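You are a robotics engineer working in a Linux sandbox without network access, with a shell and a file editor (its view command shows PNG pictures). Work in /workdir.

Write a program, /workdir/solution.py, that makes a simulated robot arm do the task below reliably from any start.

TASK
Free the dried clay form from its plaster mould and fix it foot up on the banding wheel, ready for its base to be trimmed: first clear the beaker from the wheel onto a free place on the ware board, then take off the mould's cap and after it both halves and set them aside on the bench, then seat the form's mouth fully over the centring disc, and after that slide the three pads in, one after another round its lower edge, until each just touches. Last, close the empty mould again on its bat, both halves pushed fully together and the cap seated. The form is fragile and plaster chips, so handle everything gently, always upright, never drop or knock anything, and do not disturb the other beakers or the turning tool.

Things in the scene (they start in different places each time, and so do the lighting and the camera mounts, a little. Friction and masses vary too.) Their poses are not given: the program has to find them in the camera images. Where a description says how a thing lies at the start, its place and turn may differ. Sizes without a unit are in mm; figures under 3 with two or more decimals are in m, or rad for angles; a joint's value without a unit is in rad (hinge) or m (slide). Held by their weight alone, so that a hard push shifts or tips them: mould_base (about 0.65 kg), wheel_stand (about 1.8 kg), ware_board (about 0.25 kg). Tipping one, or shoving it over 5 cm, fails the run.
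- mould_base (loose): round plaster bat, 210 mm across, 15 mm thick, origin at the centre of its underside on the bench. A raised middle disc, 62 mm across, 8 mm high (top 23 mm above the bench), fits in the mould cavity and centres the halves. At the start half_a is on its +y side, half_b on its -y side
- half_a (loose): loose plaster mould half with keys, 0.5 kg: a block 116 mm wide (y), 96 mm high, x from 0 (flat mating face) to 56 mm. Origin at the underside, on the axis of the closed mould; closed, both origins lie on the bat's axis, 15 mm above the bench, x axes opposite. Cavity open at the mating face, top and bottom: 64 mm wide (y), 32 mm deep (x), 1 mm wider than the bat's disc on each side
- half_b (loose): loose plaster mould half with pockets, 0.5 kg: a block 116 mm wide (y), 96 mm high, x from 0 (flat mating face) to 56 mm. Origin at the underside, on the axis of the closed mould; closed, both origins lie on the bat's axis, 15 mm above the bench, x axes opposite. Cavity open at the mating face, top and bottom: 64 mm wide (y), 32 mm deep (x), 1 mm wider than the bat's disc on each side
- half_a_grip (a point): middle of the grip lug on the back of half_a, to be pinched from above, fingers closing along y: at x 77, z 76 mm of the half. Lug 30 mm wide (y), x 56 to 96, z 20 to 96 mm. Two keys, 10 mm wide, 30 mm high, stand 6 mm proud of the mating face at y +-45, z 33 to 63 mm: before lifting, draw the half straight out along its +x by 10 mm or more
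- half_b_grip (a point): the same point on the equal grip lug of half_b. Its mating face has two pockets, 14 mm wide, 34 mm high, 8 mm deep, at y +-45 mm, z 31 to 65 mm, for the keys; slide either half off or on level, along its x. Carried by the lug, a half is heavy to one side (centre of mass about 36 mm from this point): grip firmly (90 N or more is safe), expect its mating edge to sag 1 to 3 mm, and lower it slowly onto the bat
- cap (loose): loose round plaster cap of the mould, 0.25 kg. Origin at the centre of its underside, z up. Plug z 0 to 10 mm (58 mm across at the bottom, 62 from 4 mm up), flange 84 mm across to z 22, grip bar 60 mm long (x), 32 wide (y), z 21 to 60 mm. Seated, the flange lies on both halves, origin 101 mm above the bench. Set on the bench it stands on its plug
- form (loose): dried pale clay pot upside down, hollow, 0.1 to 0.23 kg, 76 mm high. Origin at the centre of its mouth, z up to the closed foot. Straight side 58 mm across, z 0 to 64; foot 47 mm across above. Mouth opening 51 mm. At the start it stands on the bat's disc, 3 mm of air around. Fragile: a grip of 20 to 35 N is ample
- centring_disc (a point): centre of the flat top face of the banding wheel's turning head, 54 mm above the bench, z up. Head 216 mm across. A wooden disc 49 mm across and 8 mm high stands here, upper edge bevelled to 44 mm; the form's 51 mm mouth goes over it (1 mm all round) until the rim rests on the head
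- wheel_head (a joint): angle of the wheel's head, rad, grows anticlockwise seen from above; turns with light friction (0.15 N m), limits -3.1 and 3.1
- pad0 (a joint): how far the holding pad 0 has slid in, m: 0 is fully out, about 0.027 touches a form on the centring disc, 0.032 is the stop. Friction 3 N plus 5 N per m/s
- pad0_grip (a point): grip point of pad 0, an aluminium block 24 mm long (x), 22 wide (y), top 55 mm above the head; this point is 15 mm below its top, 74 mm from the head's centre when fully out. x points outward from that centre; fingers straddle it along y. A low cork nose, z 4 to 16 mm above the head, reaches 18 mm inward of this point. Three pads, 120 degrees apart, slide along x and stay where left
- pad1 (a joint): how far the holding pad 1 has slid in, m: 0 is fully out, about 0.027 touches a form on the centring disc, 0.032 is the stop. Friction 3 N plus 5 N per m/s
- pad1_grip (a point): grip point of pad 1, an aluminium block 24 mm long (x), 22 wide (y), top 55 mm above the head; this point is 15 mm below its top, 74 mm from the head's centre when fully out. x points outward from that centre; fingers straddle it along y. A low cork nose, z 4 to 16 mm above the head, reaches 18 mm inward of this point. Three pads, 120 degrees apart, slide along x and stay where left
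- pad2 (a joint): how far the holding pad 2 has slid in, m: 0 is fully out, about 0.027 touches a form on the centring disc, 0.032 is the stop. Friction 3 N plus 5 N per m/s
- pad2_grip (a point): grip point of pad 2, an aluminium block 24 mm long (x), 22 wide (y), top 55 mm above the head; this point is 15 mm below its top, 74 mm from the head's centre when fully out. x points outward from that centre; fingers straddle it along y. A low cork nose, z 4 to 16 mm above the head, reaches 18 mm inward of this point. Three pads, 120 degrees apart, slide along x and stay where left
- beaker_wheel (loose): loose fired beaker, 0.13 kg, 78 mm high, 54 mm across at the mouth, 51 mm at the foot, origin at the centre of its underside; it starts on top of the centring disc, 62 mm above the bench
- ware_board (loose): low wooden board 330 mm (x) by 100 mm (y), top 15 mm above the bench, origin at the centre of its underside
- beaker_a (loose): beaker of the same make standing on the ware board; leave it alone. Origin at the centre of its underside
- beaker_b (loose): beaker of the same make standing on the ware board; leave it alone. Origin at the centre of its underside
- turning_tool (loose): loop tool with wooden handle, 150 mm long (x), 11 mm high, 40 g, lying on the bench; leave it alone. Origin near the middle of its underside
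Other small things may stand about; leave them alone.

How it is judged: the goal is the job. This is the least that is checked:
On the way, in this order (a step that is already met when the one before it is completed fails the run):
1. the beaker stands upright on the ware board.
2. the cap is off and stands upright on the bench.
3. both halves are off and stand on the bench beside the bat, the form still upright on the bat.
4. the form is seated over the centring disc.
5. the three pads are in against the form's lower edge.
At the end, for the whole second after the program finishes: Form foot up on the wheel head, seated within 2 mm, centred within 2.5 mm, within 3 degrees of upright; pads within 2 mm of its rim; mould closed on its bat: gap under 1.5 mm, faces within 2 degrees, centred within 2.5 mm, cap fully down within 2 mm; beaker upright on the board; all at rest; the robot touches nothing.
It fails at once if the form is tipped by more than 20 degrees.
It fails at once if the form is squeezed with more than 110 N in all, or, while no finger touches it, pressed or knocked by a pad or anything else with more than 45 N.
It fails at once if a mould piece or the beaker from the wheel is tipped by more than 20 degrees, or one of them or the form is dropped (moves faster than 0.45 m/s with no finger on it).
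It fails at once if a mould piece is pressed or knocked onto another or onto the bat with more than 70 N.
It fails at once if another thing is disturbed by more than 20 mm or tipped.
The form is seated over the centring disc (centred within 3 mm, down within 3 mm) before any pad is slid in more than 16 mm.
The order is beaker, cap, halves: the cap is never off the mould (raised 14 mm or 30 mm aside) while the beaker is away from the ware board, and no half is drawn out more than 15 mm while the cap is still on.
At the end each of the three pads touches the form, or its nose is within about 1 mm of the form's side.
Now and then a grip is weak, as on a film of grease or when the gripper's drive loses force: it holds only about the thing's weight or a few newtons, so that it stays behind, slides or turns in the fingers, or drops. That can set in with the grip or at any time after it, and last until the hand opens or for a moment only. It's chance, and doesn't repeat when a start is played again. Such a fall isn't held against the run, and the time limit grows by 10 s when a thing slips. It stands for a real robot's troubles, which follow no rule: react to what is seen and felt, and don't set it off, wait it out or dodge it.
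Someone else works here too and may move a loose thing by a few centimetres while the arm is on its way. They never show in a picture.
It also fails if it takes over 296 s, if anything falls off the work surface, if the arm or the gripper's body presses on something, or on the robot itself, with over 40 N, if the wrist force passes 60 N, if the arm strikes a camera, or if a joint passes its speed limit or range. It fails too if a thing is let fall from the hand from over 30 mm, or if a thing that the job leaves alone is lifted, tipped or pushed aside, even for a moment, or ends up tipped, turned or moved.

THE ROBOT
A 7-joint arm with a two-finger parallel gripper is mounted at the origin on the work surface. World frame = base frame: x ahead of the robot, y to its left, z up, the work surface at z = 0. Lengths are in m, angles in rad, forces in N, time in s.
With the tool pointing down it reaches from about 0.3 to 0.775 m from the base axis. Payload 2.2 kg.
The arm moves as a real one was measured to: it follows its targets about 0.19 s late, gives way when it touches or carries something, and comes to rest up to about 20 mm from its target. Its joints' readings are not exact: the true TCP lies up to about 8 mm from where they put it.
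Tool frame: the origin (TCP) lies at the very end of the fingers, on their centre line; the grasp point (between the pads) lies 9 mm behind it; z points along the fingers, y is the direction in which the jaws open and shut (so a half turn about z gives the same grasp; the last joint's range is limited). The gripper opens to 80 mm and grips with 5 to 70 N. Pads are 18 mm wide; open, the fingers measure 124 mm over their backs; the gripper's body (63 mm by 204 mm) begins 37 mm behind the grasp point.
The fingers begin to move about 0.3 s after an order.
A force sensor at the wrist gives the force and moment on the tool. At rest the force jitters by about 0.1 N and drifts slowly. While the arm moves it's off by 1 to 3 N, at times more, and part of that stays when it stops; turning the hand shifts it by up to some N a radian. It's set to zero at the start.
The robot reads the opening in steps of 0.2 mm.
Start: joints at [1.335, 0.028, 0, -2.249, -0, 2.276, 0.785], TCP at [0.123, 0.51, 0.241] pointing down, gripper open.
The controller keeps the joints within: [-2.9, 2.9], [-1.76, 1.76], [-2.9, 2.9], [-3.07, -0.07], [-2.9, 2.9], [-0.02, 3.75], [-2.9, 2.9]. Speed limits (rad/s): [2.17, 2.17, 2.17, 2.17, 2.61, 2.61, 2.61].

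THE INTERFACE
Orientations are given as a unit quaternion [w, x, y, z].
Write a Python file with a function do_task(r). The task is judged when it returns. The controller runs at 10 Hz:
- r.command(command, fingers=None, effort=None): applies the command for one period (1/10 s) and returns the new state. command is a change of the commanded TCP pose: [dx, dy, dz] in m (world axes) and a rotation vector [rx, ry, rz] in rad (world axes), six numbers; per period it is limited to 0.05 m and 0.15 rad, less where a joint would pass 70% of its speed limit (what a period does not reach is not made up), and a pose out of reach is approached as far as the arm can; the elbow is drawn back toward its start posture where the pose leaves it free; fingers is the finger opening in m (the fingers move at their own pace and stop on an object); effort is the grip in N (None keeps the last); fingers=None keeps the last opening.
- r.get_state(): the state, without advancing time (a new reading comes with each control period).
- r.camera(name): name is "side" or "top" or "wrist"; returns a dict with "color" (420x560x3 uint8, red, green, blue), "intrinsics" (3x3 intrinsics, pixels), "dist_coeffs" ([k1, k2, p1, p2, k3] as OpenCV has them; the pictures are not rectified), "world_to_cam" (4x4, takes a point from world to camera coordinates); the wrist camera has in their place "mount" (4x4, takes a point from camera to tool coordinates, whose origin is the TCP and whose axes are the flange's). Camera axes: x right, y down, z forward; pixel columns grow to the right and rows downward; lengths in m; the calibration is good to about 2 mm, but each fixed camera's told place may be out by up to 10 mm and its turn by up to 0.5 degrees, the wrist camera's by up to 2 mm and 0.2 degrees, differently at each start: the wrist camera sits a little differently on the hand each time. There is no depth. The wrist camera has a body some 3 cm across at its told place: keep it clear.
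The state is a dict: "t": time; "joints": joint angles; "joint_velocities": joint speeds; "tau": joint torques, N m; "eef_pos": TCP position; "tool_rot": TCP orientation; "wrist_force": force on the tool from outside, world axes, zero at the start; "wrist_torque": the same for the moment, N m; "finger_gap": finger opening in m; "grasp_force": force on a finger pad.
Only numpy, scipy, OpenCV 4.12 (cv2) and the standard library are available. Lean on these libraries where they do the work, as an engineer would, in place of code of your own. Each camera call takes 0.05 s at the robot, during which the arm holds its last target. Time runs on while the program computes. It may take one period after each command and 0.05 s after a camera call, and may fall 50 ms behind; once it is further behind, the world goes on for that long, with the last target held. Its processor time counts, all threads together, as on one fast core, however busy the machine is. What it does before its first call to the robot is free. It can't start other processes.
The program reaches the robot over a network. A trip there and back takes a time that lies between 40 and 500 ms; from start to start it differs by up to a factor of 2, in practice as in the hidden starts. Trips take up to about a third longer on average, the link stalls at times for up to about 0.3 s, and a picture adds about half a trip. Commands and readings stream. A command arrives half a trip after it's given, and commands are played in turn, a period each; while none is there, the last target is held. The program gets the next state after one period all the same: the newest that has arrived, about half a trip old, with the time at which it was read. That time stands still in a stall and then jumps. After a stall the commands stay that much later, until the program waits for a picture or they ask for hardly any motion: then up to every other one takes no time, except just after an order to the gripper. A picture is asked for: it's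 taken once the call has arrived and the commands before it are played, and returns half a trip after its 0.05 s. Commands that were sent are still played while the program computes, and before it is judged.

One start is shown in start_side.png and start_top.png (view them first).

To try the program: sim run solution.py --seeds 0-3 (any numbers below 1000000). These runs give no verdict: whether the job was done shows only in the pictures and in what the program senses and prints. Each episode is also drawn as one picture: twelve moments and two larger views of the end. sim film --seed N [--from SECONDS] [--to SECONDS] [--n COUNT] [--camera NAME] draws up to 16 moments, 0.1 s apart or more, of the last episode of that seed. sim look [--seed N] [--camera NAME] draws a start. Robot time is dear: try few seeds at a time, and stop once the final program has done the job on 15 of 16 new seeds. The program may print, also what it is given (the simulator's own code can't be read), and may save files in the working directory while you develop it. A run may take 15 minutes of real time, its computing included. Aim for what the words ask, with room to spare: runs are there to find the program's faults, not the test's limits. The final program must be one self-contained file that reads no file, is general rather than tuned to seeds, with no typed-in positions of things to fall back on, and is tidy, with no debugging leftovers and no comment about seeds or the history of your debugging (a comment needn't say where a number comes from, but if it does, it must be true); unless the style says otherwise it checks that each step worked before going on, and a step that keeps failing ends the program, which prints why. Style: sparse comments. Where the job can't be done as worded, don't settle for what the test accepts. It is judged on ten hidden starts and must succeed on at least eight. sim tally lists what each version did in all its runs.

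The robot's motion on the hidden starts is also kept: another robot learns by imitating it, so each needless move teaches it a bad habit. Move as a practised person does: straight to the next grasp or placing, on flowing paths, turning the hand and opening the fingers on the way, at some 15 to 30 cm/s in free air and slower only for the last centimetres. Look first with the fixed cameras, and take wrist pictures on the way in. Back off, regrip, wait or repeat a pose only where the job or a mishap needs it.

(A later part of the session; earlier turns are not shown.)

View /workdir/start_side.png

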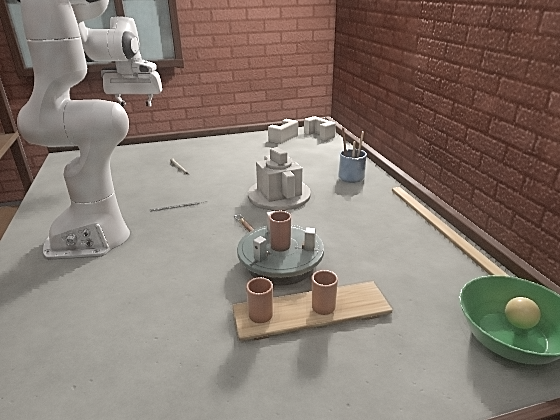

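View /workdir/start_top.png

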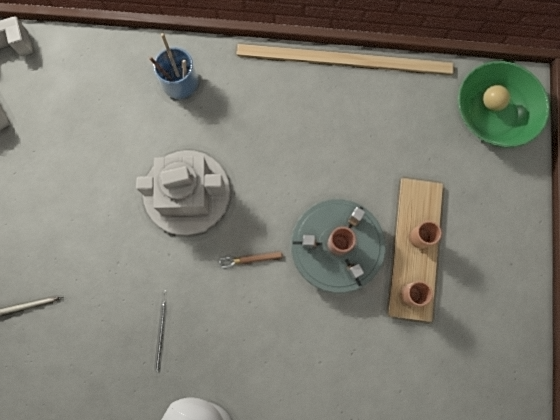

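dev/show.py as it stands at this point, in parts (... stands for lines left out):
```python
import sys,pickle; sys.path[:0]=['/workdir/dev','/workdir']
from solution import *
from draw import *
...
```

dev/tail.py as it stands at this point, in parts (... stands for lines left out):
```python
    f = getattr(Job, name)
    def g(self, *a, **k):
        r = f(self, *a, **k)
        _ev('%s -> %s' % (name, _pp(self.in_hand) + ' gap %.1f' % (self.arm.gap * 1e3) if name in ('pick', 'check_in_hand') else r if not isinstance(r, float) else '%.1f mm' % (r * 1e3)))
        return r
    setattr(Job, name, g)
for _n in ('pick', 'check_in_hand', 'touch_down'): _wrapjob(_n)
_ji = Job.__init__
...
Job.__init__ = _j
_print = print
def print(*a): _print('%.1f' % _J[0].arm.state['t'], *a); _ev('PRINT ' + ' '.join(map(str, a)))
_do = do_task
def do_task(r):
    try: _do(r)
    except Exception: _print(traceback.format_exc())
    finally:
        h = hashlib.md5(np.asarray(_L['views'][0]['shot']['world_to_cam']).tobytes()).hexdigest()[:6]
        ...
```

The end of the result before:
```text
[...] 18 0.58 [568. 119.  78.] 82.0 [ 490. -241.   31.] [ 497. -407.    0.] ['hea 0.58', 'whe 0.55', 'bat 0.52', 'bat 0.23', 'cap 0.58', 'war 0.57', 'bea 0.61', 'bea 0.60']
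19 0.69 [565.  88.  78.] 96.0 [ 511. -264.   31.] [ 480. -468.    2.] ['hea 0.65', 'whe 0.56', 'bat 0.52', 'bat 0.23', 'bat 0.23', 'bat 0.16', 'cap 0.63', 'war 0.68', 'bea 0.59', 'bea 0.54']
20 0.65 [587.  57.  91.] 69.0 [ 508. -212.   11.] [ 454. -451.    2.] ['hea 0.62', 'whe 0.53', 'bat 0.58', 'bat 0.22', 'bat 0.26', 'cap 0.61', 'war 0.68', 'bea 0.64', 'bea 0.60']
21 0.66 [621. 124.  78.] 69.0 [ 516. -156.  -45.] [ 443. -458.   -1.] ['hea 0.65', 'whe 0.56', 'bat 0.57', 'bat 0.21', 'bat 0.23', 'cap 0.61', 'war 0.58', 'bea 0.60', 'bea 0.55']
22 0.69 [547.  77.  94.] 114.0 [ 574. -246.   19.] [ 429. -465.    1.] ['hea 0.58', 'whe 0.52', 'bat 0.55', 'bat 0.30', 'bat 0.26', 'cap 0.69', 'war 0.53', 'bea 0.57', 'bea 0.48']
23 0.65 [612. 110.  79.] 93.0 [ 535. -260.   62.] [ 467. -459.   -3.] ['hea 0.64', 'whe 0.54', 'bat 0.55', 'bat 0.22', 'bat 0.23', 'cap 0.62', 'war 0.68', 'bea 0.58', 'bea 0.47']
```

```bash
cd /workdir; python3 - <<'E'
import sys; sys.path.insert(0,'dev')
from ed import *
sub(V,'''    def fit(self, things, spread, reaches=(6, 4, 2, 2)):''','''    def fit(self, things, spread, reaches=(6, 4, 2, 2), pivot=np.zeros(3)):''')
sub(V,"six pose errors, in the first thing's axes.","six pose errors about the pivot, in the first\n        thing's frame.")
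sub(V,"            local, origin = self.local(points), things[0].pose[:3, 3]\n","            local, frame = self.local(points), things[0].pose @ pose(*pivot)\n")
sub(V,"np.cross(points - origin, slope)","np.cross(points - frame[:3, 3], slope)")
sub(V,"shift = moved(things[0].pose, step) @ np.linalg.inv(things[0].pose)","shift = moved(frame, step) @ np.linalg.inv(frame)")
sub(V,"starts, spread, reaches=(5, 3, 2, 2)):","starts, spread, reaches=(5, 3, 2, 2), pivot=np.zeros(3)):")
sub(V,"self.fit([thing], spread, reaches), thing.pose","self.fit([thing], spread, reaches, pivot), thing.pose")
sub(V,"for shift in self.candidates(things, span, turn, count):","for shift in [np.eye(4), *self.candidates(things, span, turn, count)]:")
sub(B,"        view.find([self.cap], 0, np.pi / 2, spread(2, 0, 0))","        starts = [self.cap.pose @ pose(yaw=yaw) for yaw in np.radians(np.arange(-90, 90, 6))]\n        view.fit_from(self.cap, starts, spread(2, 0, 0), (2, 2))")
sub(B,"REACH = (0.33, 0.75)","REACH = (0.33, 0.765)")
sub(C,"METRIC = np.array([1, 1, 1, 0.2, 0.2, 0.2])","METRIC = np.array([1, 1, 1, 0.24, 0.24, 0.24])  # weighs turns against distances")
between(C,"    def follow(self","    def hold(",'''    def follow(self, legs, stop, near_end=None):
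        """Run through the legs; True if `stop` ended the move. `near_end` is called just before the end."""
        path = timed_path(self.point, legs)
        for k, point in enumerate(path):
            if near_end and k == max(len(path) - 5, 0):
                near_end()
            self.step(point, path[min(k + 1, len(path) - 1)])
            try:
                if stop():
                    return True
            except Mishap:
                braking = np.column_stack([np.interp(k + np.array([0.7, 1.1, 1.25, 1.25]), range(len(path)), column)
                                           for column in path.T])
                for point, ahead in zip(braking, braking[1:]):
                    self.step(point, ahead)
                raise
        return False

''')
sub(C,'''        self.blocked = np.zeros((0, 6))  # directions in which contact, not the trim, places the hand
''','''        self.blocked = FREE
''')
sub(C,"def timed_path","FREE, HELD = np.zeros((0, 6)), np.eye(6)  # directions in which contact, not the trim, places the hand\n\n\ndef timed_path")
sub(C,"distances\n\n\nFREE","distances\nFREE")
E
cat > src/d_job.py <<'E'


# ---------------------------------------------------------------- the job

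FAST, CARRY, NEAR, TOUCH = 0.28, 0.22, 0.09, 0.016  # m/s
SIDE_ROOM, HEAD_ROOM = 0.017, 0.022
WRIST_RANGE = (-1.9, 3.55)  # hand yaw relative to the direction from the base
TIP = 0.0088  # from the TCP to the side of the fingertips
PAD_CENTRE = np.array([0, 0, 0.009])
TRIES = 4


def levelled(T):
    return pose(*T[:3, 3], yaw_of(T))


def raised(point, height):
    return point + [0, 0, height, 0, 0, 0]


def relative(T, base):
    return np.linalg.inv(base) @ T


def block_gaps(points, blocks, obstacles):
    """Level distance and headroom between obstacle points and each block of the hand at each path point."""
    points, obstacles = np.float32(points), np.float32(obstacles)
    dx, dy = obstacles[:, 0] - points[:, :1], obstacles[:, 1] - points[:, 1:2]
    c, s = np.cos(points[:, 5:]), np.sin(points[:, 5:])
    x, y = c * dx + s * dy, c * dy - s * dx
    for cx, cy, hx, hy, radius, bottom in np.float32(blocks):
        out_x, out_y = np.maximum(abs(x - cx) - hx, 0), np.maximum(abs(y - cy) - hy, 0)
        yield np.sqrt(out_x ** 2 + out_y ** 2) - radius, points[:, 2:3] + bottom - obstacles[:, 2]


def slip_moves():
    """Ways in which a thing can slide and turn between the pads, in the hand's frame."""
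    moves = []
    for pitch in np.radians(np.arange(-24, 24.1, 3)):
        turn = moved(pose(*PAD_CENTRE), [0, 0, 0, 0, pitch, 0]) @ pose(*-PAD_CENTRE)
        moves += [pose(x * MM, 0, z * MM) @ turn for x in np.arange(-12, 13, 2) for z in np.arange(-24, 5, 2)]
    return np.array(moves)


SLIPS = slip_moves()


class Job:
    def __init__(self, robot):
        self.scene = Scene()
        self.robot, self.arm = robot, Arm(robot)
        self.held, self.in_hand, self.taken_from = None, np.eye(4), np.eye(4)
        self.empty_force = None  # set while the load's weight is being watched
        self.lost = set()
        self.mount_fix, self.seen_from = np.eye(4), np.eye(4)
        self.visited, self.sightings = [], 0
        self.bench, self.mould_yaw = 0.0, 0.0

    # ------------------------------------------------------------ looking

    def survey(self):
        """Find the things from above, and the wrist camera's true place from the fingertips it sees."""
        top, wrist = self.robot.camera("top"), self.robot.camera("wrist")
        self.scene.survey(View(top, np.linalg.inv(top["world_to_cam"]), []))
        self.mould_yaw = yaw_of(self.scene.halves[0].pose)
        view, tips = View(wrist, np.array(wrist["mount"]), []), make_fingertip_marks(self.arm.gap)
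        starts = [pose(0, y * MM, z * MM) for y, z in product((-1.5, 0, 1.5), (-2, 0, 2))]
        if view.fit_from(tips, starts, spread(2, 2, 0, 0)) > 0.6:
            self.mount_fix = np.linalg.inv(tips.pose)

    def see(self):
        shot, self.seen_from = self.arm.photograph()
        fingers = make_fingers(self.arm.gap)
        fingers.pose = self.seen_from @ FLIP
        if self.held:
            self.held.pose = self.seen_from @ self.in_hand
        near = [t for t in self.scene.things if apart(t.pose, fingers.pose) < 0.3 and t not in self.lost]
        return View(shot, fingers.pose @ self.mount_fix @ shot["mount"], [fingers, *near])

    def locate(self, view, things, riders=(), span=0.055, turn=0.3, z=4.0, tilt=0.4):
        """Find things that stand together; the riders are moved with them."""
        first, turning = things[0], any(t.turn for t in things)
        before = {thing: thing.pose for thing in (*things, *riders)}
        for thing in things:
            thing.pose = levelled(before[first]) @ relative(before[thing], before[first])
        view.blockers = [t for t in view.blockers if t not in riders]
        found = view.find(things, span, turn * turning, spread(20, z, tilt, 6 * turning)) > 0.35
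        view.blockers += riders
        now = first.pose if found else before[first]
        for thing, T in before.items():
            thing.pose = now @ relative(T, before[first])
        if not found:
            raise Mishap(f"the {first.name} is not seen where it should be")

    def locate_base(self, view, things, riders, span):
        """Find the wheel or the bat, and learn from it how the hand's reading is turned."""
        base, scene = things[0], self.scene
        before = base.pose
        self.locate(view, things, riders, span, 6 * span)
        self.sightings += 1
        turn = np.cross(base.pose[:3, 2], UP) / min(self.sightings + 0.5, 5)
        shift, yaw = base.pose[:3, 3] - before[:3, 3], wrap(yaw_of(before) - yaw_of(base.pose))
        if base not in self.visited:
            self.visited.append(base)
            if np.linalg.norm(shift) < 0.022 and abs(yaw) < 6 * DEG:
                turn[2] = yaw / len(self.visited)
                scene.clutter += shift
                for thing in scene.things:
                    if all(apart(thing.pose, seen.pose) > 0.1 for seen in self.visited):
                        thing.pose = moved(thing.pose, shift)
        self.arm.recalibrate(turn)
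        fix = moved(self.seen_from, np.r_[0, 0, 0, turn]) @ np.linalg.inv(self.seen_from)
        view.camera, self.seen_from = fix @ view.camera, fix @ self.seen_from
        for thing in {view.blockers[0], *things, *riders, self.held} - {None}:
            thing.pose = fix @ thing.pose

    def standing_on(self, base, radius):
        return [t for t in self.scene.things
                if t not in (base, self.held, *self.lost) and apart(t.pose, base.pose) < radius]

    def slide_of(self, k):
        return relative(self.scene.wheel.pose, self.scene.pads[k].pose)[0, 3]

    def locate_wheel(self, view, span=0.055):
        wheel = self.scene.wheel
        self.locate_base(view, [wheel], self.standing_on(wheel, 0.04), span)
        for k, pad in enumerate(self.scene.pads):
            before = pad.pose
            slides = np.clip(self.slide_of(k) + np.array([-4, 0, 4]) * MM, 0, 0.032)
            starts = [wheel.pose @ pose(yaw=k * THIRD) @ pose(-slide) for slide in slides]
            if view.fit_from(pad, starts, np.array([3 * MM, 0, 0, 0, 0, 0]), (4, 2)) < 0.3:
                pad.pose = before

    def locate_mould(self, view, span=0.055):
        scene = self.scene
        stack = self.standing_on(scene.bat, 0.012)
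        shown = [t for t in stack if t in scene.halves or len(stack) == 1]
        self.locate_base(view, [scene.bat, *shown], [t for t in stack if t not in shown], span)
        self.bench = scene.bat.pose[2, 3]

    def locate_thing(self, view, thing):
        scene, z = self.scene, 1.5
        if apart(thing.pose, scene.wheel.pose) < 0.04:
            self.locate_wheel(view)
        elif apart(thing.pose, scene.bat.pose) < 0.012:
            self.locate_mould(view)
        else:
            z = 3.0
        try:
            self.locate(view, [thing], turn=0.5, z=z, tilt=8 if tilt_of(thing.pose) > 3 * DEG else 0.4)
        except Mishap:
            self.lost.add(thing)
            raise
        if thing is scene.cap:
            starts = [thing.pose @ pose(yaw=yaw) for yaw in np.radians([-24, -16, -8, 0, 8, 16, 24])]
            view.fit_from(thing, starts, spread(2, 1, 0.2))

    def search(self, thing):
        """Look from higher up for a thing that has got away, on any surface it may stand on."""
        scene = self.scene
        goal = self.hand_point(pose(*thing.pose[:2, 3], self.bench + 0.22, self.arm.point[5]) @ pose(0.02))
        goal[:2] *= np.clip(np.linalg.norm(goal[:2]), REACH[0], REACH[1] - 0.04) / np.linalg.norm(goal[:2])
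        self.travel(goal, thing.grip.opening)
        view, last, trials = self.see(), thing.pose, []
        twins = scene.ware if thing is scene.beaker else [t for t in scene.halves if thing in scene.halves]

        def distinct():
            centre = pose(thing.grip.centre)
            return all(t is thing or apart(t.pose @ centre, thing.pose @ centre) > 0.04 for t in twins)

        for height in (0.0, 0.018, 0.057) + (0.103,) * (thing is scene.cap):
            thing.pose = pose(*last[:2, 3], self.bench + height, yaw_of(last))
            score = view.find([thing], 0.12, min(thing.turn / 2, 0.8), spread(20, 6, 4, 8 * bool(thing.turn)), 4, distinct)
            trials.append((score, thing.pose))
        score, thing.pose = max(trials, key=lambda trial: trial[0])
        if score < 0.42 or tilt_of(thing.pose) > 20 * DEG:
            thing.pose = last
            raise Mishap(f"the {thing.name} is nowhere to be seen standing upright")
        self.lost.remove(thing)

    def measure_in_hand(self, view):
        """Update how the held thing sits in the fingers; returns how far it has slid and turned."""
        thing, before, hand = self.held, self.in_hand, self.seen_from
        errors = np.array([1.5 * MM, 0.3 * MM, 1.5 * MM, 0.1 * DEG, 1.5 * DEG, 0.1 * DEG])
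        pivot = apply(np.linalg.inv(before), PAD_CENTRE)
        starts = view.likeliest(thing, hand @ SLIPS @ np.linalg.inv(hand), 3)
        thing.pose = hand @ before
        kept = view.fit([thing], errors, pivot=pivot) + 0.04, thing.pose
        score, thing.pose = max(kept, (view.fit_from(thing, starts, errors, pivot=pivot), thing.pose),
                                key=lambda trial: trial[0])
        if score < 0.35:
            return np.inf, np.inf
        self.in_hand = relative(thing.pose, hand)
        return np.linalg.norm(apply(self.in_hand, pivot) - PAD_CENTRE), tilt_of(relative(self.in_hand, before))

    def look_with_load(self):
        view = self.see()
        self.measure_in_hand(view)
        if -self.in_hand[2, 3] > self.held.grip.z + 0.014 or tilt_of(self.in_hand) > 8 * DEG:
            raise Slip(f"the {self.held.name} has slipped in the fingers")
        return view

    # ------------------------------------------------------------ planning

    def blocks(self, opening):
        """The hand and its load as rounded blocks: centre x and y, half sizes, radius, underside."""
        blocks = [[0, 0, TIP, opening / 2 + 0.015, 0, 0], [0, 0, 0.011, opening / 2 + 0.027, 0, 0.018],
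                  [0, 0, 0.032, 0.102, 0, 0.046], [0.084, -0.009, 0, 0, 0.02, 0.075]]
        for solid in self.held.solids if self.held else ():
            x, y, z = apply(self.in_hand, solid.block[[0, 1, 5]])
            blocks.append([x, y, *solid.block[2:5], z])
        return np.array(blocks)

    def obstacles(self, points, ignored):
        """The highest point in each centimetre square near the path points."""
        found = np.vstack([self.scene.clutter] + [apply(t.pose, t.hull) for t in self.scene.things
                                                  if t not in (self.held, ignored)])
        low, high = points[:, :2].min(0) - 0.17, points[:, :2].max(0) + 0.17
        found = found[((found[:, :2] > low) & (found[:, :2] < high)).all(1)]
        found = found[np.argsort(-found[:, 2])]
        cells = np.floor(found[:, :2] / 0.01) @ (1, 1000)
        return np.vstack([found[np.unique(cells, return_index=True)[1]], np.zeros(3)])

    def safe_height(self, points, opening):
        blocks = self.blocks(opening)
        height = np.full(len(points), self.bench - blocks[:, 5].min())
        for distance, headroom in block_gaps(points, blocks, self.obstacles(points, None)):
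            height = np.maximum(height, points[:, 2] - np.where(distance < SIDE_ROOM, headroom, 1).min(1))
        return height + HEAD_ROOM

    def room(self, points, ignored=None):
        gaps = block_gaps(points, self.blocks(self.held.grip.opening), self.obstacles(points, ignored))
        return np.min([np.maximum(distance, 2.2 * headroom).min(1) for distance, headroom in gaps], axis=0)

    def clear_of_things(self, point):
        return raised(point, max(self.safe_height(point[None], self.arm.gap)[0] - point[2], 0))

    def route(self, start, goal, opening=0.0):
        """Legs of a taut path over whatever stands between two points."""
        count = int(np.linalg.norm(((goal - start) * METRIC)[[0, 1, 5]]) / 0.008) + 2
        points, speed = np.linspace(start, goal, count), CARRY if self.held else FAST
        heights = np.maximum(self.safe_height(points, max(opening, self.arm.gap)), points[:, 2])
        points[:, 2], legs, k = heights, [], 0
        while k < count - 1:
            legs.append((points[k], speed, 0.04))
            slopes = (heights[k + 1:] - heights[k]) / np.arange(1, count - k)
            k += np.nonzero(slopes > slopes.max() - 1e-5)[0][-1] + 1
        return legs + [(points[-1], speed, 0.04), (goal, speed, 0.02)]

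    def hand_point(self, T, period=2 * np.pi, near=None):
        """Path point for a hand pose; of the yaws a period apart, the nearest that the wrist allows."""
        near = self.arm.point[5] if near is None else near
        point = as_point(T, near)
        yaws = point[5] + np.arange(-3, 4) * period
        turned = yaws - np.arctan2(point[1], point[0])
        point[5] = yaws[np.argmin(abs(yaws - near) + 10 * ((turned < WRIST_RANGE[0]) | (turned > WRIST_RANGE[1])))]
        return point

    def placing_point(self, T):
        return self.hand_point(T @ np.linalg.inv(self.in_hand))

    def bench_spot(self, wish):
        """Path point that stands the held thing on free bench, as near as may be to the wished pose."""
        wish = pose(*wish[:2, 3], self.bench, yaw_of(wish))
        offsets = np.array(list(product(np.arange(-0.3, 0.301, 0.012), repeat=2)))
        offsets = offsets[np.argsort(np.linalg.norm(offsets, axis=1))]
        points = self.placing_point(wish) + np.pad(offsets, ((0, 0), (0, 4)))
        radius = np.linalg.norm(points[:, :2], axis=1)
        free = (radius > REACH[0]) & (radius < REACH[1] - 0.045)
        for base in (self.scene.bat, self.scene.wheel, self.scene.board):
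            from_base = (wish @ pose(self.held.grip.centre) - base.pose)[:2, 3]
            free &= np.linalg.norm(from_base + offsets, axis=1) > 0.15
        for batch in np.array_split(points[free], 20):
            fits = self.room(batch) > 0.025
            if fits.any():
                return batch[fits.argmax()]
        raise Failure(f"there is no free place on the bench for the {self.held.name}")

    def board_spot(self, yaws):
        """Path point that stands the beaker on the roomiest place of the ware board."""
        board = self.scene.board
        spots = apply(board.pose, np.outer(np.arange(-0.125, 0.126, 0.005), (1, 0, 0)) + 0.015 * UP)
        spots = spots[np.linalg.norm(spots[:, :2], axis=1) < REACH[1]]
        points = np.array([self.placing_point(pose(*spot, yaw)) for spot in spots for yaw in yaws])
        spacing = np.min([np.linalg.norm(points[:, :2] - t.pose[:2, 3], axis=1) for t in self.scene.ware], axis=0)
        room = np.minimum(self.room(points, board), 0.035)
        best = np.argmax(room + 0.3 * np.minimum(spacing, 0.1) - 0.005 * abs(points[:, 5] - self.arm.point[5])
                         - 0.02 * np.linalg.norm((points - self.arm.point)[:, :2], axis=1))
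        if room[best] < 0.005:
            raise Failure("there is no free place within reach on the ware board")
        return points[best]

    # ------------------------------------------------------------ moving

    def watch_grip(self, aloft=True):
        arm, thing = self.arm, self.held
        if not thing:
            return
        if arm.gap < thing.grip.width - 0.004:
            raise Slip(f"the {thing.name} has slipped from the fingers")
        if arm.state["grasp_force"] < 0.3 * thing.grip.effort:
            raise Slip(f"the grip on the {thing.name} has gone weak")
        if aloft and self.empty_force is not None:
            lifted = (arm.pose @ self.in_hand)[2, 3] > self.taken_from[2, 3] + 0.012
            if lifted and self.empty_force - np.mean(list(arm.forces)[-3:], axis=0)[2] < 0.6 * thing.grip.weight:
                raise Mishap(f"the {thing.name} feels too light")

    def move(self, legs, opening=None, limit=14.0, near_end=None):
        """Move in free air; the fingers go to `opening` once the hand has left its starting place."""
        arm = self.arm
        start, usual = arm.point, arm.force

        def bumped():
            self.watch_grip()
            if opening is not None and np.linalg.norm((arm.point - start)[:3]) > 0.05:
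                arm.fingers = opening
            return np.linalg.norm(arm.force - usual) > limit

        if arm.follow(legs, bumped, near_end):
            arm.rest_here(arm.weight)
            raise Mishap("the hand has met something on its way")
        if opening is not None:
            arm.fingers = opening

    def travel(self, goal, opening=None, first=()):
        start = first[-1][0] if first else self.arm.point
        self.move([*first, *self.route(start, goal, opening or 0.0)], opening)

    def pick(self, thing, yaw=None):
        arm, grip = self.arm, thing.grip
        if self.held is thing:
            return
        if thing in self.lost:
            self.search(thing)

        def grasp():
            T = pose(*apply(thing.pose, np.array([grip.x, 0, grip.z])), yaw_of(thing.pose) if thing.turn else arm.point[5])
            return self.hand_point(T, np.pi, yaw)

        def close():
            arm.fingers, arm.effort = 0.0, grip.effort

        depth = thing.hull[:, 2].max() - grip.z
        for _ in range(2):
            self.travel(self.clear_of_things(raised(grasp(), depth + 0.04)), grip.opening)
            self.locate_thing(self.see(), thing)
            if np.linalg.norm((grasp() - arm.point)[:2]) < 0.025:
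                break
        while arm.gap < grip.opening - 0.004:
            arm.hold()
        goal = grasp()
        self.move([(raised(goal, depth + 0.01), 0.15, 0.012), (goal, NEAR, 0)], limit=7.0, near_end=close)
        arm.blocked, empty_force = HELD, arm.usual_force()[2]
        for _ in range(20):
            arm.hold()
            if arm.state["grasp_force"] > 0.6 * grip.effort:
                break
        arm.rest_here()
        arm.blocked = FREE
        if abs(arm.gap - grip.width) > 0.004 or arm.state["grasp_force"] < 0.6 * grip.effort:
            raise Mishap(f"the fingers have no firm hold on the {thing.name}")

        # The pads centre the thing and square it to themselves; only its slide and pitch between them remain.
        seen = relative(thing.pose, arm.pose)
        turn = np.pi * np.round(yaw_of(seen) / np.pi) if thing.turn else 0.0
        pitch = np.arctan2(seen[0, 2], seen[2, 2]) if tilt_of(seen) > 2 * DEG else 0.0
        self.held, self.in_hand = thing, moved(pose(seen[0, 3], 0, seen[2, 3], turn), [0, 0, 0, 0, pitch, 0])
        self.taken_from = thing.pose = arm.pose @ self.in_hand
        self.empty_force = empty_force if grip.centre else None
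        arm.weight, arm.lever = grip.weight, apply(self.in_hand, np.array([grip.centre, 0, 0]))

    def touch_down(self, goal, legs=(), slow=0.009, press=2.0, watch=True):
        """Lower the load until it stands; returns how far above the goal that is."""
        arm, usual = self.arm, None

        def landed():
            nonlocal usual
            high = arm.point[2] > goal[2] + slow + 0.004
            if watch:
                self.watch_grip(high)
            if arm.point[2] < goal[2] + 0.002:
                arm.blocked = HELD[[2]]
            if high or usual is None:
                usual = np.median([force[2] for force in arm.forces][-5:])
                return np.linalg.norm(arm.force - arm.usual_force()) > 12
            return arm.force[2] - usual > press

        touched = arm.follow([*legs, (raised(goal, slow), NEAR, 0.004), (raised(goal, -0.025), TOUCH, 0)], landed)
        arm.rest_here()
        arm.blocked = HELD
        return arm.point[2] - goal[2] if touched else -np.inf

    def land(self, seat, legs=(), slow=0.009, press=2.0, tolerance=0.006):
        """Stand the load at seat(); if the height is wrong, see whether it has only slid in the fingers."""
        if abs(self.touch_down(seat(), legs, slow, press)) > tolerance:
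            self.look_with_load()
            if abs(self.arm.point[2] - seat()[2]) > tolerance or tilt_of(self.held.pose) > 4 * DEG:
                raise Mishap(f"the {self.held.name} does not come to stand where it should")

    def let_go(self):
        arm, thing = self.arm, self.held
        thing.pose = levelled(arm.pose @ self.in_hand)
        arm.fingers, arm.weight, self.held = min(thing.grip.width + 0.02, 0.08), 0.0, None
        arm.hold(4)

    def release(self):
        """Let go, and look at the thing as it stands."""
        arm, thing = self.arm, self.held
        self.let_go()
        view = self.see()
        starts = [thing.pose @ pose(x * MM) for x in (-2, 0, 2)]
        score = view.fit_from(thing, starts, spread(2, 1.5, 0.7, bool(thing.turn)))
        while arm.gap < thing.grip.width + 0.001:
            arm.hold()
        arm.blocked = FREE
        if score < 0.25:
            raise Mishap(f"the {thing.name} does not stand where it was put")
        return view

    def set_down(self, goal, first=()):
        T = as_pose(goal) @ self.in_hand
        start = first[-1][0] if first else self.arm.point
        try:
            self.land(lambda: self.placing_point(T), [*first, *self.route(start, raised(goal, 0.02))], tolerance=0.008)
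        except Mishap:
            if np.linalg.norm((self.arm.point - goal)[:2]) < 0.005 and self.held is not self.scene.beaker:
                self.scene.clutter = np.vstack([self.scene.clutter, apply(T, np.array([self.held.grip.centre, 0, 0.02]))])
            raise
        self.release()

    # ------------------------------------------------------------ mishaps

    def attempt(self, step, *args):
        for _ in range(TRIES):
            try:
                return step(*args)
            except Mishap as why:
                print(f"{why}; trying again")
                last = why
                self.recover(isinstance(why, Slip))
        raise Failure(last)

    def recover(self, slipped):
        """Leave the hand empty and open, or with a load that still sits well."""
        arm, thing = self.arm, self.held
        arm.blocked, arm.pushing, self.empty_force = FREE, np.zeros(3), None
        if not thing:
            if arm.fingers == 0.0 and arm.effort:
                self.open_wider()
            return
        slide, turn = self.measure_in_hand(self.see())
        gripped = arm.gap > thing.grip.width - 0.004
        if gripped and not slipped and slide < 0.003 and turn < 3 * DEG:
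            arm.weight = thing.grip.weight
            return
        near_start = apart(thing.pose, self.taken_from) < 0.05
        if gripped:
            self.put_back(near_start)
        else:
            self.let_go()
            if near_start:
                thing.pose = self.taken_from
            else:
                self.lost.add(thing)
        self.open_wider()

    def open_wider(self):
        arm = self.arm
        arm.fingers, arm.blocked = max(min(arm.gap + 0.024, 0.08), 0.056), FREE
        for _ in range(15):
            if arm.gap > arm.fingers - 0.012:
                break
            arm.hold()

    def put_back(self, near_start):
        """Stand a slipping load on the nearest safe place and let it settle in a light grip."""
        arm, thing = self.arm, self.held
        slipped = self.in_hand
        pivot = apply(np.linalg.inv(slipped), PAD_CENTRE)
        self.in_hand = pose(*PAD_CENTRE, yaw_of(slipped)) @ pose(*-pivot)
        if near_start:
            drawn = relative(arm.pose @ self.in_hand, self.taken_from)[0, 3] if thing.grip.centre else 0.0
            goal = self.placing_point(levelled(self.taken_from) @ pose(np.clip(drawn, 0, 0.03)))
            legs = [(raised(goal, max(arm.point[2] - goal[2], 0.009)), NEAR, 0.01)]
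        else:
            goal = self.bench_spot(arm.pose @ self.in_hand)
            legs = self.route(arm.point, raised(goal, 0.02))
        if self.touch_down(goal, legs, 0.03, watch=False) > 0.003:
            arm.effort = 10
            self.touch_down(goal, (), min(arm.point[2] - goal[2], 0.03), 6.0, watch=False)
        self.let_go()
        thing.pose = as_pose(goal) @ self.in_hand

    # ------------------------------------------------------------ the steps

    def clear_beaker(self):
        scene = self.scene
        self.pick(scene.beaker)
        self.travel(raised(self.board_spot(self.arm.point[5] - np.radians([0, 20, 40, 60, 80, 100])), 0.085))
        view = self.look_with_load()
        self.locate(view.wood_only(), [scene.board], scene.ware, turn=0.15, z=1.5, tilt=0.1)
        for other in scene.ware:
            before = other.pose
            if view.find([other], 0.012, 0, spread(5, 2, 0, 0)) < 0.5:
                other.pose = before
        self.set_down(self.board_spot([yaw_of(scene.beaker.pose)]))

    def remove_cap(self):
        scene = self.scene
        self.pick(scene.cap)
        mould = pose(*scene.bat.pose[:3, 3], self.mould_yaw)
        wish = mould @ pose(0.1, 0.15 * np.sign(np.linalg.inv(mould)[1, 3]))
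        self.set_down(self.bench_spot(pose(*wish[:3, 3], yaw_of(self.arm.pose @ self.in_hand))))

    def on_bat(self, half):
        x, y, z = relative(half.pose, self.scene.bat.pose)[:3, 3]
        return half not in self.lost and np.hypot(x, y) < 0.04 and 0.009 < z < 0.021

    def drawing_out(self, half):
        """Legs that free a half from the keys and the form before it is lifted away."""
        if not self.on_bat(half):
            return []
        out = apart(half.pose, self.scene.bat.pose)
        drawn, away = (self.placing_point(levelled(half.pose) @ pose(max(x - out, MM))) for x in (0.022, 0.044))
        return [(drawn, 0.045, 0.008), (self.clear_of_things(away), 0.12, 0.02)]

    def remove_half(self, half):
        if half is not self.held and half not in self.lost and apart(half.pose, self.scene.bat.pose) > 0.11:
            return
        self.pick(half, self.mould_yaw)
        wish = pose(*self.scene.bat.pose[:3, 3], yaw_of(half.pose)) @ pose(0.1)
        self.set_down(self.bench_spot(wish), self.drawing_out(half))

    def seat_form(self):
        scene, wheel = self.scene, self.scene.wheel
        self.pick(scene.form)
        near = np.arctan2(wheel.pose[1, 3], wheel.pose[0, 3]) + 0.75
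        yaw = near + wrap(yaw_of(wheel.pose) - near, np.pi / 3)  # the fingers come down between the pads

        def seat():
            return self.placing_point(pose(*apply(wheel.pose, 0.054 * UP), yaw))

        self.travel(raised(seat(), 0.08))
        self.locate_wheel(self.look_with_load())
        self.move([(raised(seat(), 0.06), 0.15, 0.015), (raised(seat(), 0.018), 0.15, 0)])
        self.locate_wheel(self.look_with_load(), 0.01)
        self.land(seat, slow=0.012, press=3.0, tolerance=0.0035)
        view, placed = self.release(), scene.form.pose
        self.locate_wheel(view, 0.004)
        x, y, z = relative(placed, wheel.pose)[:3, 3]
        if np.hypot(x, y) > 0.0028 or z > 0.054 + 0.0035 or tilt_of(placed) > 3 * DEG:
            raise Mishap("the form is not seated over the centring disc")
        scene.form.pose = wheel.pose @ pose(z=0.054)

    def way_to_pad(self, above):
        """From behind the last pad round the form, or else over whatever is in the way."""
        arm, centre = self.arm, self.scene.wheel.pose[:2, 3]
        if arm.gap > 0.005 or abs(arm.point[2] - above[2] + 0.028) > 0.005:
            return self.route(arm.point, above)
        out = unit(arm.point[:2] - centre)
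        middle = (raised(arm.point, 0.028) + above) / 2
        middle[:2] = centre + 0.095 * unit(middle[:2] - centre)
        return [self.back_from_pad(), (arm.point + [*0.012 * out, 0.028, 0, 0, 0], FAST, 0.015),
                (middle, FAST, 0.04), (above, FAST, 0.015)]

    def back_from_pad(self):
        out = unit(self.arm.point[:2] - self.scene.wheel.pose[:2, 3])
        return self.arm.point + [*0.007 * out, 0.004, 0, 0, 0], NEAR, 0.004

    def slide_pad(self, k):
        """Push a pad in with the closed fingertips until the form is felt behind it."""
        scene, arm = self.scene, self.arm
        if scene.pads[k] in self.lost:
            self.travel(self.hand_point(pose(*apply(scene.wheel.pose, 0.19 * UP), arm.point[5])),
                        first=[self.back_from_pad()])
            self.locate_wheel(self.see())
        self.lost.add(scene.pads[k])
        frame = levelled(scene.wheel.pose) @ pose(yaw=k * THIRD)
        inward, travel = -frame[:3, 0], 0.027 - self.slide_of(k)

        def at(short):
            return self.hand_point(frame @ pose(0.059 + TIP + short, 0, 0.096), np.pi)

        home, behind, free, sliding = at(0), at(travel + 0.012), [], []

        def short(point):
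            return (home[:3] - point[:3]) @ inward

        def met():
            if np.linalg.norm((arm.point - start)[:3]) > 0.05:
                arm.fingers = 0.0
            against, left = -arm.force @ inward, short(arm.pose[:3, 3])
            if np.linalg.norm((arm.point - home)[:3] + short(arm.point) * inward) > 0.012 or not free:
                free.append(against)
                return np.linalg.norm(arm.force - arm.usual_force()) > 8
            if short(arm.point) < travel + 0.002:
                arm.blocked, arm.pushing = np.r_[inward, 0, 0, 0][None], 3.0 * inward
            if left > travel + 0.002:
                free.append(against)
            elif 0.003 < left < travel - 0.002:
                sliding.append(against)
            friction = np.median(sliding) if len(sliding) > 2 else np.median(free[-3:]) + 3
            if len(sliding) > 3 and friction - np.median(free[-3:]) < 1:
                return True
            return against - friction > (2.2 if left < 0.003 else 6)

        start, arm.effort = arm.point, 20
        legs = [*self.way_to_pad(raised(behind, 0.028)), (behind, 0.12, 0.008), (at(min(travel, 0.004)), 0.04, 0.002),
                (at(-0.014), 0.012, 0)]
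        touched = arm.follow(legs, met)
        arm.rest_here()
        arm.blocked, arm.effort = FREE, None
        if not touched or np.linalg.norm((arm.point - home)[:3]) > 0.0045:
            raise Mishap(f"pad {k} is not felt against the form")
        self.lost.remove(scene.pads[k])
        scene.pads[k].pose = frame @ pose(-0.027)

    def replace_half(self, half):
        scene, arm = self.scene, self.arm
        other = scene.halves[half is scene.halves[0]]
        second = self.on_bat(other)
        self.pick(half, self.mould_yaw)

        def at(x):
            yaw = yaw_of(other.pose) + np.pi if second else self.mould_yaw + np.pi * (half is scene.halves[1])
            return self.placing_point(pose(*apply(scene.bat.pose, 0.015 * UP), yaw) @ pose(x))

        def level(x):
            return np.r_[at(x)[:2], arm.point[2], at(x)[3:]]

        if self.on_bat(half):
            self.move([(level(0.016), 0.03, 0)])
        else:
            self.travel(self.clear_of_things(raised(at(0.04), 0.02)))
            self.locate_mould(self.look_with_load())
            self.land(lambda: at(0.016), [(raised(at(0.018), 0.014), NEAR, 0.005)], tolerance=0.005)
        self.empty_force = None
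        self.locate_mould(self.look_with_load(), 0.004)
        home, usual = at(0), arm.force
        inward = unit((home - at(0.01))[:3])
        arm.blocked, arm.weight = np.array([np.r_[inward, 0, 0, 0], HELD[2]]), 0.6 * half.grip.weight

        def short():
            return (home[:3] - arm.pose[:3, 3]) @ inward

        def met():
            self.watch_grip()
            return short() < -0.5 * MM or (usual - arm.force) @ inward > 6

        arm.follow([(level(0.005), 0.025, 0.002), (level(-0.015), 0.01, 0)], met)
        arm.hold(2)
        arm.rest_here()
        arm.blocked = HELD
        if short() > 0.0025:
            raise Mishap(f"the {half.name} does not go home")
        view = self.release()
        view.fit([scene.bat], spread(2, 1, 0.2, 0), (4, 2, 2))
        if apart(half.pose, scene.bat.pose) > 0.003:
            raise Mishap(f"the {half.name} is not centred on the bat")

    def replace_cap(self):
        scene = self.scene
        self.pick(scene.cap)
        yaw = yaw_of(scene.cap.pose)

        def seat():
            return self.placing_point(pose(*np.mean([apply(h.pose, 0.086 * UP) for h in scene.halves], axis=0), yaw))

        self.travel(raised(seat(), 0.035))
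        view = self.look_with_load()
        self.locate_mould(view)
        for half in scene.halves:
            view.fit([half], spread(2, 0.5, 0.1, 1), (4, 2, 2))
        self.land(seat, slow=0.013, press=3.0, tolerance=0.0035)
        self.release()
        if tilt_of(scene.cap.pose) > 3 * DEG:
            raise Mishap("the cap does not lie flat")

    def run(self):
        scene = self.scene
        self.survey()
        self.attempt(self.clear_beaker)
        self.attempt(self.remove_cap)
        for half in scene.halves:
            self.attempt(self.remove_half, half)
        self.attempt(self.seat_form)
        for yaw in self.arm.point[5] + np.radians([0, 60, 120]):
            self.attempt(self.slide_pad, np.argmin([abs(wrap(yaw_of(pad.pose) - yaw, np.pi)) for pad in scene.pads]))
        self.leaving = [self.back_from_pad()]
        for half in scene.halves[::-1]:
            self.attempt(self.replace_half, half)
        self.attempt(self.replace_cap)
        self.move([(raised(self.arm.point, 0.07), FAST, 0)])


def do_task(r):
    try:
        Job(r).run()
    except (Failure, Mishap) as why:
        print("Stopped:", why)
E
python3 - <<'E'
import sys; sys.path.insert(0,'/workdir/dev')
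from ed import *
sub(V,"# ---------------------------------------------------------------- geometry",'class Slip(Mishap):\n    """The grip has failed."""\n\n\n# ---------------------------------------------------------------- geometry')
sub(V,'"""A step went wrong and may be tried again."""\n\n\nclass','"""A step went wrong and may be tried again."""\n\n\nclass')
sub(D,'''    def travel(self, goal, opening=None, first=()):
        start = first[-1][0] if first else self.arm.point
''','''    def travel(self, goal, opening=None):
        first, self.leaving = self.leaving, []
        start = first[-1][0] if first else self.arm.point
''')
sub(D,"        self.lost = set()\n","        self.lost = set()\n        self.leaving = []  # legs that free the hand before its next journey\n")
sub(D,''', arm.point[5])),
                        first=[self.back_from_pad()])''',", arm.point[5])))")
sub(D,"        self.leaving = [self.back_from_pad()]\n        for half","        for half")
between(D,"        if arm.gap > 0.005 or abs(arm.point[2] - above","    def slide_pad",'''        if not self.leaving:
            return self.route(arm.point, above)
        back, self.leaving = self.leaving[0], []
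        up = arm.point + [*0.012 * unit(arm.point[:2] - centre), 0.028, 0, 0, 0]
        middle = (up + above) / 2
        middle[:2] = centre + 0.095 * unit(middle[:2] - centre)
        return [back, (up, FAST, 0.015), (middle, FAST, 0.04), (above, FAST, 0.015)]

''')
sub(D,"        arm.blocked, arm.effort = FREE, None\n","        arm.blocked, arm.effort = FREE, None\n        self.leaving = [(raised(arm.point, 0.004) - np.r_[0.007 * inward, 0, 0, 0], NEAR, 0.004)]\n")
T='/workdir/dev/tail.py'
sub(T,"'check_in_hand'","'measure_in_hand'")
sub(T,"    try: _do(r)\n",'''    try:
        _do(r)
        j = _J[0]; sc = j.scene; _print('job time %.1f' % j.arm.state['t'])
        if not j.held and apart(sc.cap.pose, sc.bat.pose) < .01: _audit(j, sc)
''')
sub(T,"_do = do_task",'''def _audit(j, sc):
    yaw = yaw_of(sc.halves[0].pose)
    j.travel(j.hand_point(pose(*apply(sc.bat.pose, .19 * UP), yaw) @ pose(-.06))); j.arm.hold(3)
    v = j.see(); j.locate_mould(v, .01)
    for t in (sc.bat, *sc.halves): v.fit([t], spread(2, .5, .1, bool(t.turn)), (3, 2, 2))
    v.fit([sc.cap], spread(2, 3, 1, 2))
    a, b = (h.pose for h in sc.halves); ab = relative(b, a)
    _print('AUDIT gap %.1f lat %.1f ang %.1f off a %.1f b %.1f cap dz %.1f' % (-ab[0, 3] * 1e3, ab[1, 3] * 1e3, wrap(yaw_of(ab) - np.pi) / DEG, apart(a, sc.bat.pose) * 1e3, apart(b, sc.bat.pose) * 1e3, relative(sc.cap.pose, a)[2, 3] * 1e3 - 86))
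    j.travel(j.hand_point(pose(*apply(sc.wheel.pose, .18 * UP), yaw) @ pose(-.05))); j.arm.hold(3)
    v = j.see(); j.locate_wheel(v, .01); v.fit([sc.form], spread(2, 3, 1, 0))
    f = relative(sc.form.pose, sc.wheel.pose)
    _print('AUDIT form off %.1f dz %.1f tilt %.1f pad gaps' % (np.hypot(*f[:2, 3]) * 1e3, f[2, 3] * 1e3 - 54, tilt_of(f) / DEG), [round(float(27 - relative(sc.form.pose, p.pose)[0, 3] * 1e3), 1) for p in sc.pads])
_do = do_task''')
E
dev/go.sh 0; python3 dev/show.py 0 ev 38 999
```

```text
seed 0: ran (101.17 s, 3.56 s of it while the program computed)
  peaks (forces smoothed over 0.04 s; joint_speed as a share of its limit): {'wrist_N': 7.43, 'joint_speed': 0.46}
  printed:
    28.7 the half a does not come to stand where it should; trying again
    29.5 the half a does not come to stand where it should; trying again
    job time 95.3
    AUDIT gap -0.4 lat -0.6 ang -0.7 off a 0.5 b 0.8 cap dz -1.7
    AUDIT form off 0.8 dz 0.8 tilt 0.7 pad gaps [0.2, -0.3, 0.4]
    ID 1bd090
seed 0 drawn, picture: /workdir/pics/film_31_0.png
1 run

39.6 touch_down -> 1.6 mm
40.3 VIEW 14 v=[ 1. -0.  1. -0. -3.  0.]
40.3   fit_from half b 0.77 [629.3 -96.7 3.2 | -0.42 -0.05 -104.3] d=[-0.0 1.2 -0.3 | -0.42 -0.04 0.4]
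42.6 VIEW 15 v=[-0. -1.  0. -1.  1. -7.]
42.6   find bat+form 0.76 [545.9 46.2 2.2 | -0.46 -0.03 75.3] d=[-0.0 0.6 0.5 | -0.46 -0.03 0.0]
42.6   misread [ 0.38  0.16 -2.22]
42.6   find form 0.66 [546.0 47.3 25.1 | 0.11 -0.11 75.3] d=[0.2 0.6 -0.1 | 0.11 -0.11 -0.0]
44.2 pick -> [0.2 0.0 -41.1 | 0.00 0.00 0.0] gap 57.8
47.5 VIEW 16 v=[ 3.  4.  0.  8. -0. -3.]
47.5   fit form 0.78 [481.3 -284.6 135.5 | -0.29 0.35 17.9] d=[0.1 0.1 1.4 | -0.13 0.44 -0.0]
47.5   fit_from form 0.78 [481.3 -284.6 135.5 | -0.29 0.36 17.9] d=[-0.0 -0.0 0.0 | -0.00 0.00 -0.0]
47.5 measure_in_hand -> [0.4 0.1 -39.7 | 0.01 0.46 0.0] gap 57.5
47.5   find wheel 0.52 [480.2 -282.2 0.7 | -0.12 0.12 17.7] d=[-0.6 1.6 -0.5 | -0.12 0.12 -0.1]
47.5   misread [ 0.42  0.15 -2.22]
49.0 VIEW 17 v=[ 2.  1.  1. -0. -6.  1.]
49.0   fit form 0.82 [479.2 -281.8 72.4 | -0.05 0.24 17.7] d=[0.0 -0.0 0.4 | -0.06 0.19 0.0]
49.0   fit_from form 0.82 [479.2 -281.8 72.4 | -0.05 0.24 17.7] d=[0.0 -0.0 0.0 | -0.00 0.00 -0.0]
49.0 measure_in_hand -> [0.4 0.1 -39.3 | 0.01 0.66 0.0] gap 57.5
49.0   find wheel 0.52 [481.0 -281.2 1.3 | 0.14 -0.20 17.8] d=[0.7 0.9 0.6 | 0.14 -0.20 0.1]
49.0   misread [ 0.37  0.17 -2.22]
50.5 touch_down -> 2.8 mm
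51.2 VIEW 18 v=[-1. -1.  1.  1. -0. -3.]
51.2   fit_from form 0.80 [481.7 -281.3 57.9 | -0.23 0.54 17.9] d=[-0.4 -0.3 -0.2 | -0.23 0.54 0.0]
51.2   find wheel 0.46 [481.1 -281.3 2.0 | 0.07 -0.18 17.8] d=[0.2 -0.0 0.6 | 0.07 -0.18 -0.0]
51.2   misread [ 0.34  0.19 -2.22]
65.4 VIEW 19 v=[ 1.  1. -0.  3.  8. -7.]
65.4   find half b 0.73 [628.4 -97.7 2.9 | -0.43 0.22 -104.6] d=[-0.9 -1.0 -0.4 | -0.43 0.22 -0.3]
67.2 pick -> [74.6 0.0 -67.8 | 0.00 0.00 -180.0] gap 29.7
69.2 VIEW 20 v=[ 0.  1. -1. -1. -2. -4.]
69.2   fit half b 0.78 [536.2 8.7 45.7 | -0.55 0.04 -104.3] d=[0.1 0.8 0.1 | -0.51 0.10 0.0]
69.2   fit_from half b 0.78 [536.2 8.7 45.7 | -0.58 0.05 -104.3] d=[0.0 -0.0 0.0 | -0.03 0.01 -0.0]
69.2 measure_in_hand -> [75.4 0.1 -67.8 | -0.03 0.52 -180.0] gap 29.7
69.2   find bat 0.75 [546.5 47.2 2.1 | 0.00 0.05 75.3] d=[0.6 0.7 -0.1 | 0.00 0.05 0.0]
69.2   misread [ 0.34  0.18 -2.22]
70.7 touch_down -> 0.7 mm
71.0 VIEW 21 v=[ 0.  1.  0. -1.  0.  2.]
71.0   fit half b 0.76 [543.5 31.2 17.7 | -0.10 -0.13 -104.4] d=[-0.1 -0.1 0.1 | -0.05 -0.00 0.0]
71.0   fit_from half b 0.77 [543.5 31.2 17.7 | -0.10 -0.13 -104.4] d=[0.0 0.0 0.0 | 0.01 0.00 0.0]
71.0 measure_in_hand -> [75.3 0.1 -67.7 | -0.04 0.57 -179.9] gap 29.7
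71.0   find bat 0.71 [546.8 47.3 1.1 | -0.01 -0.03 75.3] d=[0.3 0.1 -0.9 | -0.01 -0.03 0.0]
71.0   misread [ 0.34  0.19 -2.22]
73.6 VIEW 22 v=[-2.  0. -2.  1.  5. -1.]
73.6   fit_from half b 0.76 [547.3 47.5 17.7 | -0.29 -0.25 -104.3] d=[0.1 -0.4 -0.3 | -0.29 -0.25 0.2]
73.6   fit bat 0.64 [546.8 47.5 1.0 | -0.01 -0.05 75.3] d=[0.0 0.1 -0.1 | -0.01 -0.02 0.0]
76.3 VIEW 23 v=[  7.  -7.  -0. -22.  -7.  -9.]
76.3   find half a 0.65 [596.3 191.4 4.7 | -0.06 -0.19 75.2] d=[-0.2 -0.8 -0.8 | -0.05 -0.19 -0.2]
78.0 pick -> [-75.6 0.0 -66.7 | 0.00 0.00 0.0] gap 29.7
80.2 VIEW 24 v=[ 1.  2.  2.  2. -5.  6.]
80.2   fit half a 0.67 [556.9 87.5 35.6 | 0.73 -0.10 75.5] d=[0.4 1.7 -0.6 | 0.75 -0.21 0.0]
80.2   fit_from half a 0.71 [556.7 86.2 34.8 | -0.37 0.17 75.5] d=[-0.2 -1.3 -0.8 | -1.11 0.27 0.0]
80.2 measure_in_hand -> [-73.9 0.0 -67.3 | -0.02 -0.77 0.0] gap 29.7
80.2   find bat+half b 0.67 [545.6 46.1 3.9 | 0.03 0.04 75.3] d=[-1.3 -1.4 2.9 | 0.03 0.04 -0.0]
80.2   misread [ 0.33  0.19 -2.22]
81.8 touch_down -> 0.6 mm
82.0 VIEW 25 v=[ 0.  2.  1.  1. -1.  1.]
82.0   fit half a 0.68 [549.6 61.7 19.7 | -0.02 -0.06 75.6] d=[-0.1 -0.1 0.2 | -0.07 0.01 -0.0]
82.0   fit_from half a 0.68 [549.6 61.7 19.7 | -0.02 -0.06 75.6] d=[0.0 0.0 -0.0 | 0.00 -0.00 -0.0]
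82.0 measure_in_hand -> [-74.0 0.1 -67.1 | -0.02 -0.71 -0.0] gap 29.7
82.0   find bat+half b 0.63 [545.8 46.4 3.5 | 0.07 0.02 75.3] d=[0.3 0.3 -0.4 | 0.07 0.02 -0.0]
82.0   misread [ 0.32  0.18 -2.22]
84.9 VIEW 26 v=[ 1. -2. -0.  0. -2. -4.]
84.9   fit_from half a 0.70 [545.5 46.2 19.5 | 0.23 -0.07 75.8] d=[-0.1 1.0 -0.3 | 0.23 -0.07 -0.0]
84.9   fit bat 0.60 [545.8 46.8 3.2 | 0.07 0.01 75.3] d=[-0.1 0.4 -0.3 | 0.01 -0.01 -0.0]
87.2 VIEW 27 v=[ 1.  0.  1.  2. -4. -4.]
87.2   find cap 0.67 [403.1 191.0 0.9 | -0.13 0.28 71.5] d=[0.0 -0.2 -1.0 | -0.12 0.28 4.2]
87.2   fit_from cap 0.67 [403.1 191.0 0.9 | -0.16 0.36 71.9] d=[0.0 0.0 0.0 | -0.03 0.08 0.4]
88.9 pick -> [-0.5 0.0 -33.1 | 0.00 0.00 0.0] gap 31.7
91.4 VIEW 28 v=[ 1. -0. -0.  1.  4.  2.]
91.4   fit cap 0.59 [546.5 45.6 140.2 | -1.27 0.38 71.7] d=[-0.2 -0.2 -0.3 | -1.24 0.42 0.0]
91.4   fit_from cap 0.71 [547.2 48.0 139.5 | 5.27 -1.79 71.7] d=[0.8 2.4 -0.8 | 6.54 -2.17 0.0]
91.4 measure_in_hand -> [1.7 0.1 -34.2 | 0.01 -5.58 -0.0] gap 31.7
91.4   find bat+half a+half b 0.66 [545.9 45.4 1.7 | 0.06 0.04 75.1] d=[0.2 -1.4 -1.5 | 0.06 0.04 -0.2]
91.4   misread [ 0.31  0.18 -2.22]
91.4   fit half a 0.61 [545.7 44.7 17.9 | 0.18 -0.04 75.7] d=[0.0 -0.1 -0.2 | -0.03 -0.00 0.0]
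91.4   fit half b 0.41 [546.5 45.0 18.8 | -0.24 -0.16 -104.7] d=[0.0 0.1 0.0 | -0.00 -0.00 -0.2]
93.4 touch_down -> 1.1 mm
94.2 VIEW 29 v=[-0. -1. -1. -2.  2. -1.]
94.2   fit_from cap 0.58 [546.5 46.2 106.3 | 0.66 -0.00 71.3] d=[0.7 1.0 0.9 | 0.66 -0.00 -0.4]
97.0 VIEW 30 v=[ 1.  5.  0.  1. -2.  9.]
97.0   find bat+half a+half b 0.48 [545.6 44.7 1.1 | -0.11 0.10 75.2] d=[-0.4 -0.7 -0.6 | -0.11 0.10 0.1]
97.0   misread [ 0.33  0.16 -2.22]
97.0   fit bat 0.83 [545.6 44.5 1.1 | -0.09 0.08 75.2] d=[-0.1 -0.2 -0.0 | -0.00 0.00 0.0]
97.0   fit half a 0.67 [545.7 44.1 17.3 | 0.05 0.01 75.9] d=[0.2 -0.0 -0.0 | 0.00 0.00 0.1]
97.0   fit half b 0.71 [546.4 44.3 18.0 | -0.36 -0.11 -104.8] d=[0.1 -0.2 -0.2 | 0.01 -0.00 -0.2]
97.0   fit cap 0.72 [545.5 45.1 101.6 | -0.05 0.23 71.5] d=[-0.7 -0.7 -4.1 | -0.58 0.18 0.1]
99.7 VIEW 31 v=[-3.  1.  4. -3. -1.  2.]
99.7   find wheel 0.49 [480.2 -282.9 0.9 | 0.01 0.11 17.5] d=[-0.9 -1.7 -1.0 | 0.01 0.11 -0.2]
99.7   misread [ 0.34  0.14 -2.22]
99.7   fit form 0.70 [480.2 -282.1 55.7 | -0.66 0.38 17.5] d=[-0.1 0.8 0.8 | -0.67 0.30 0.0]
```

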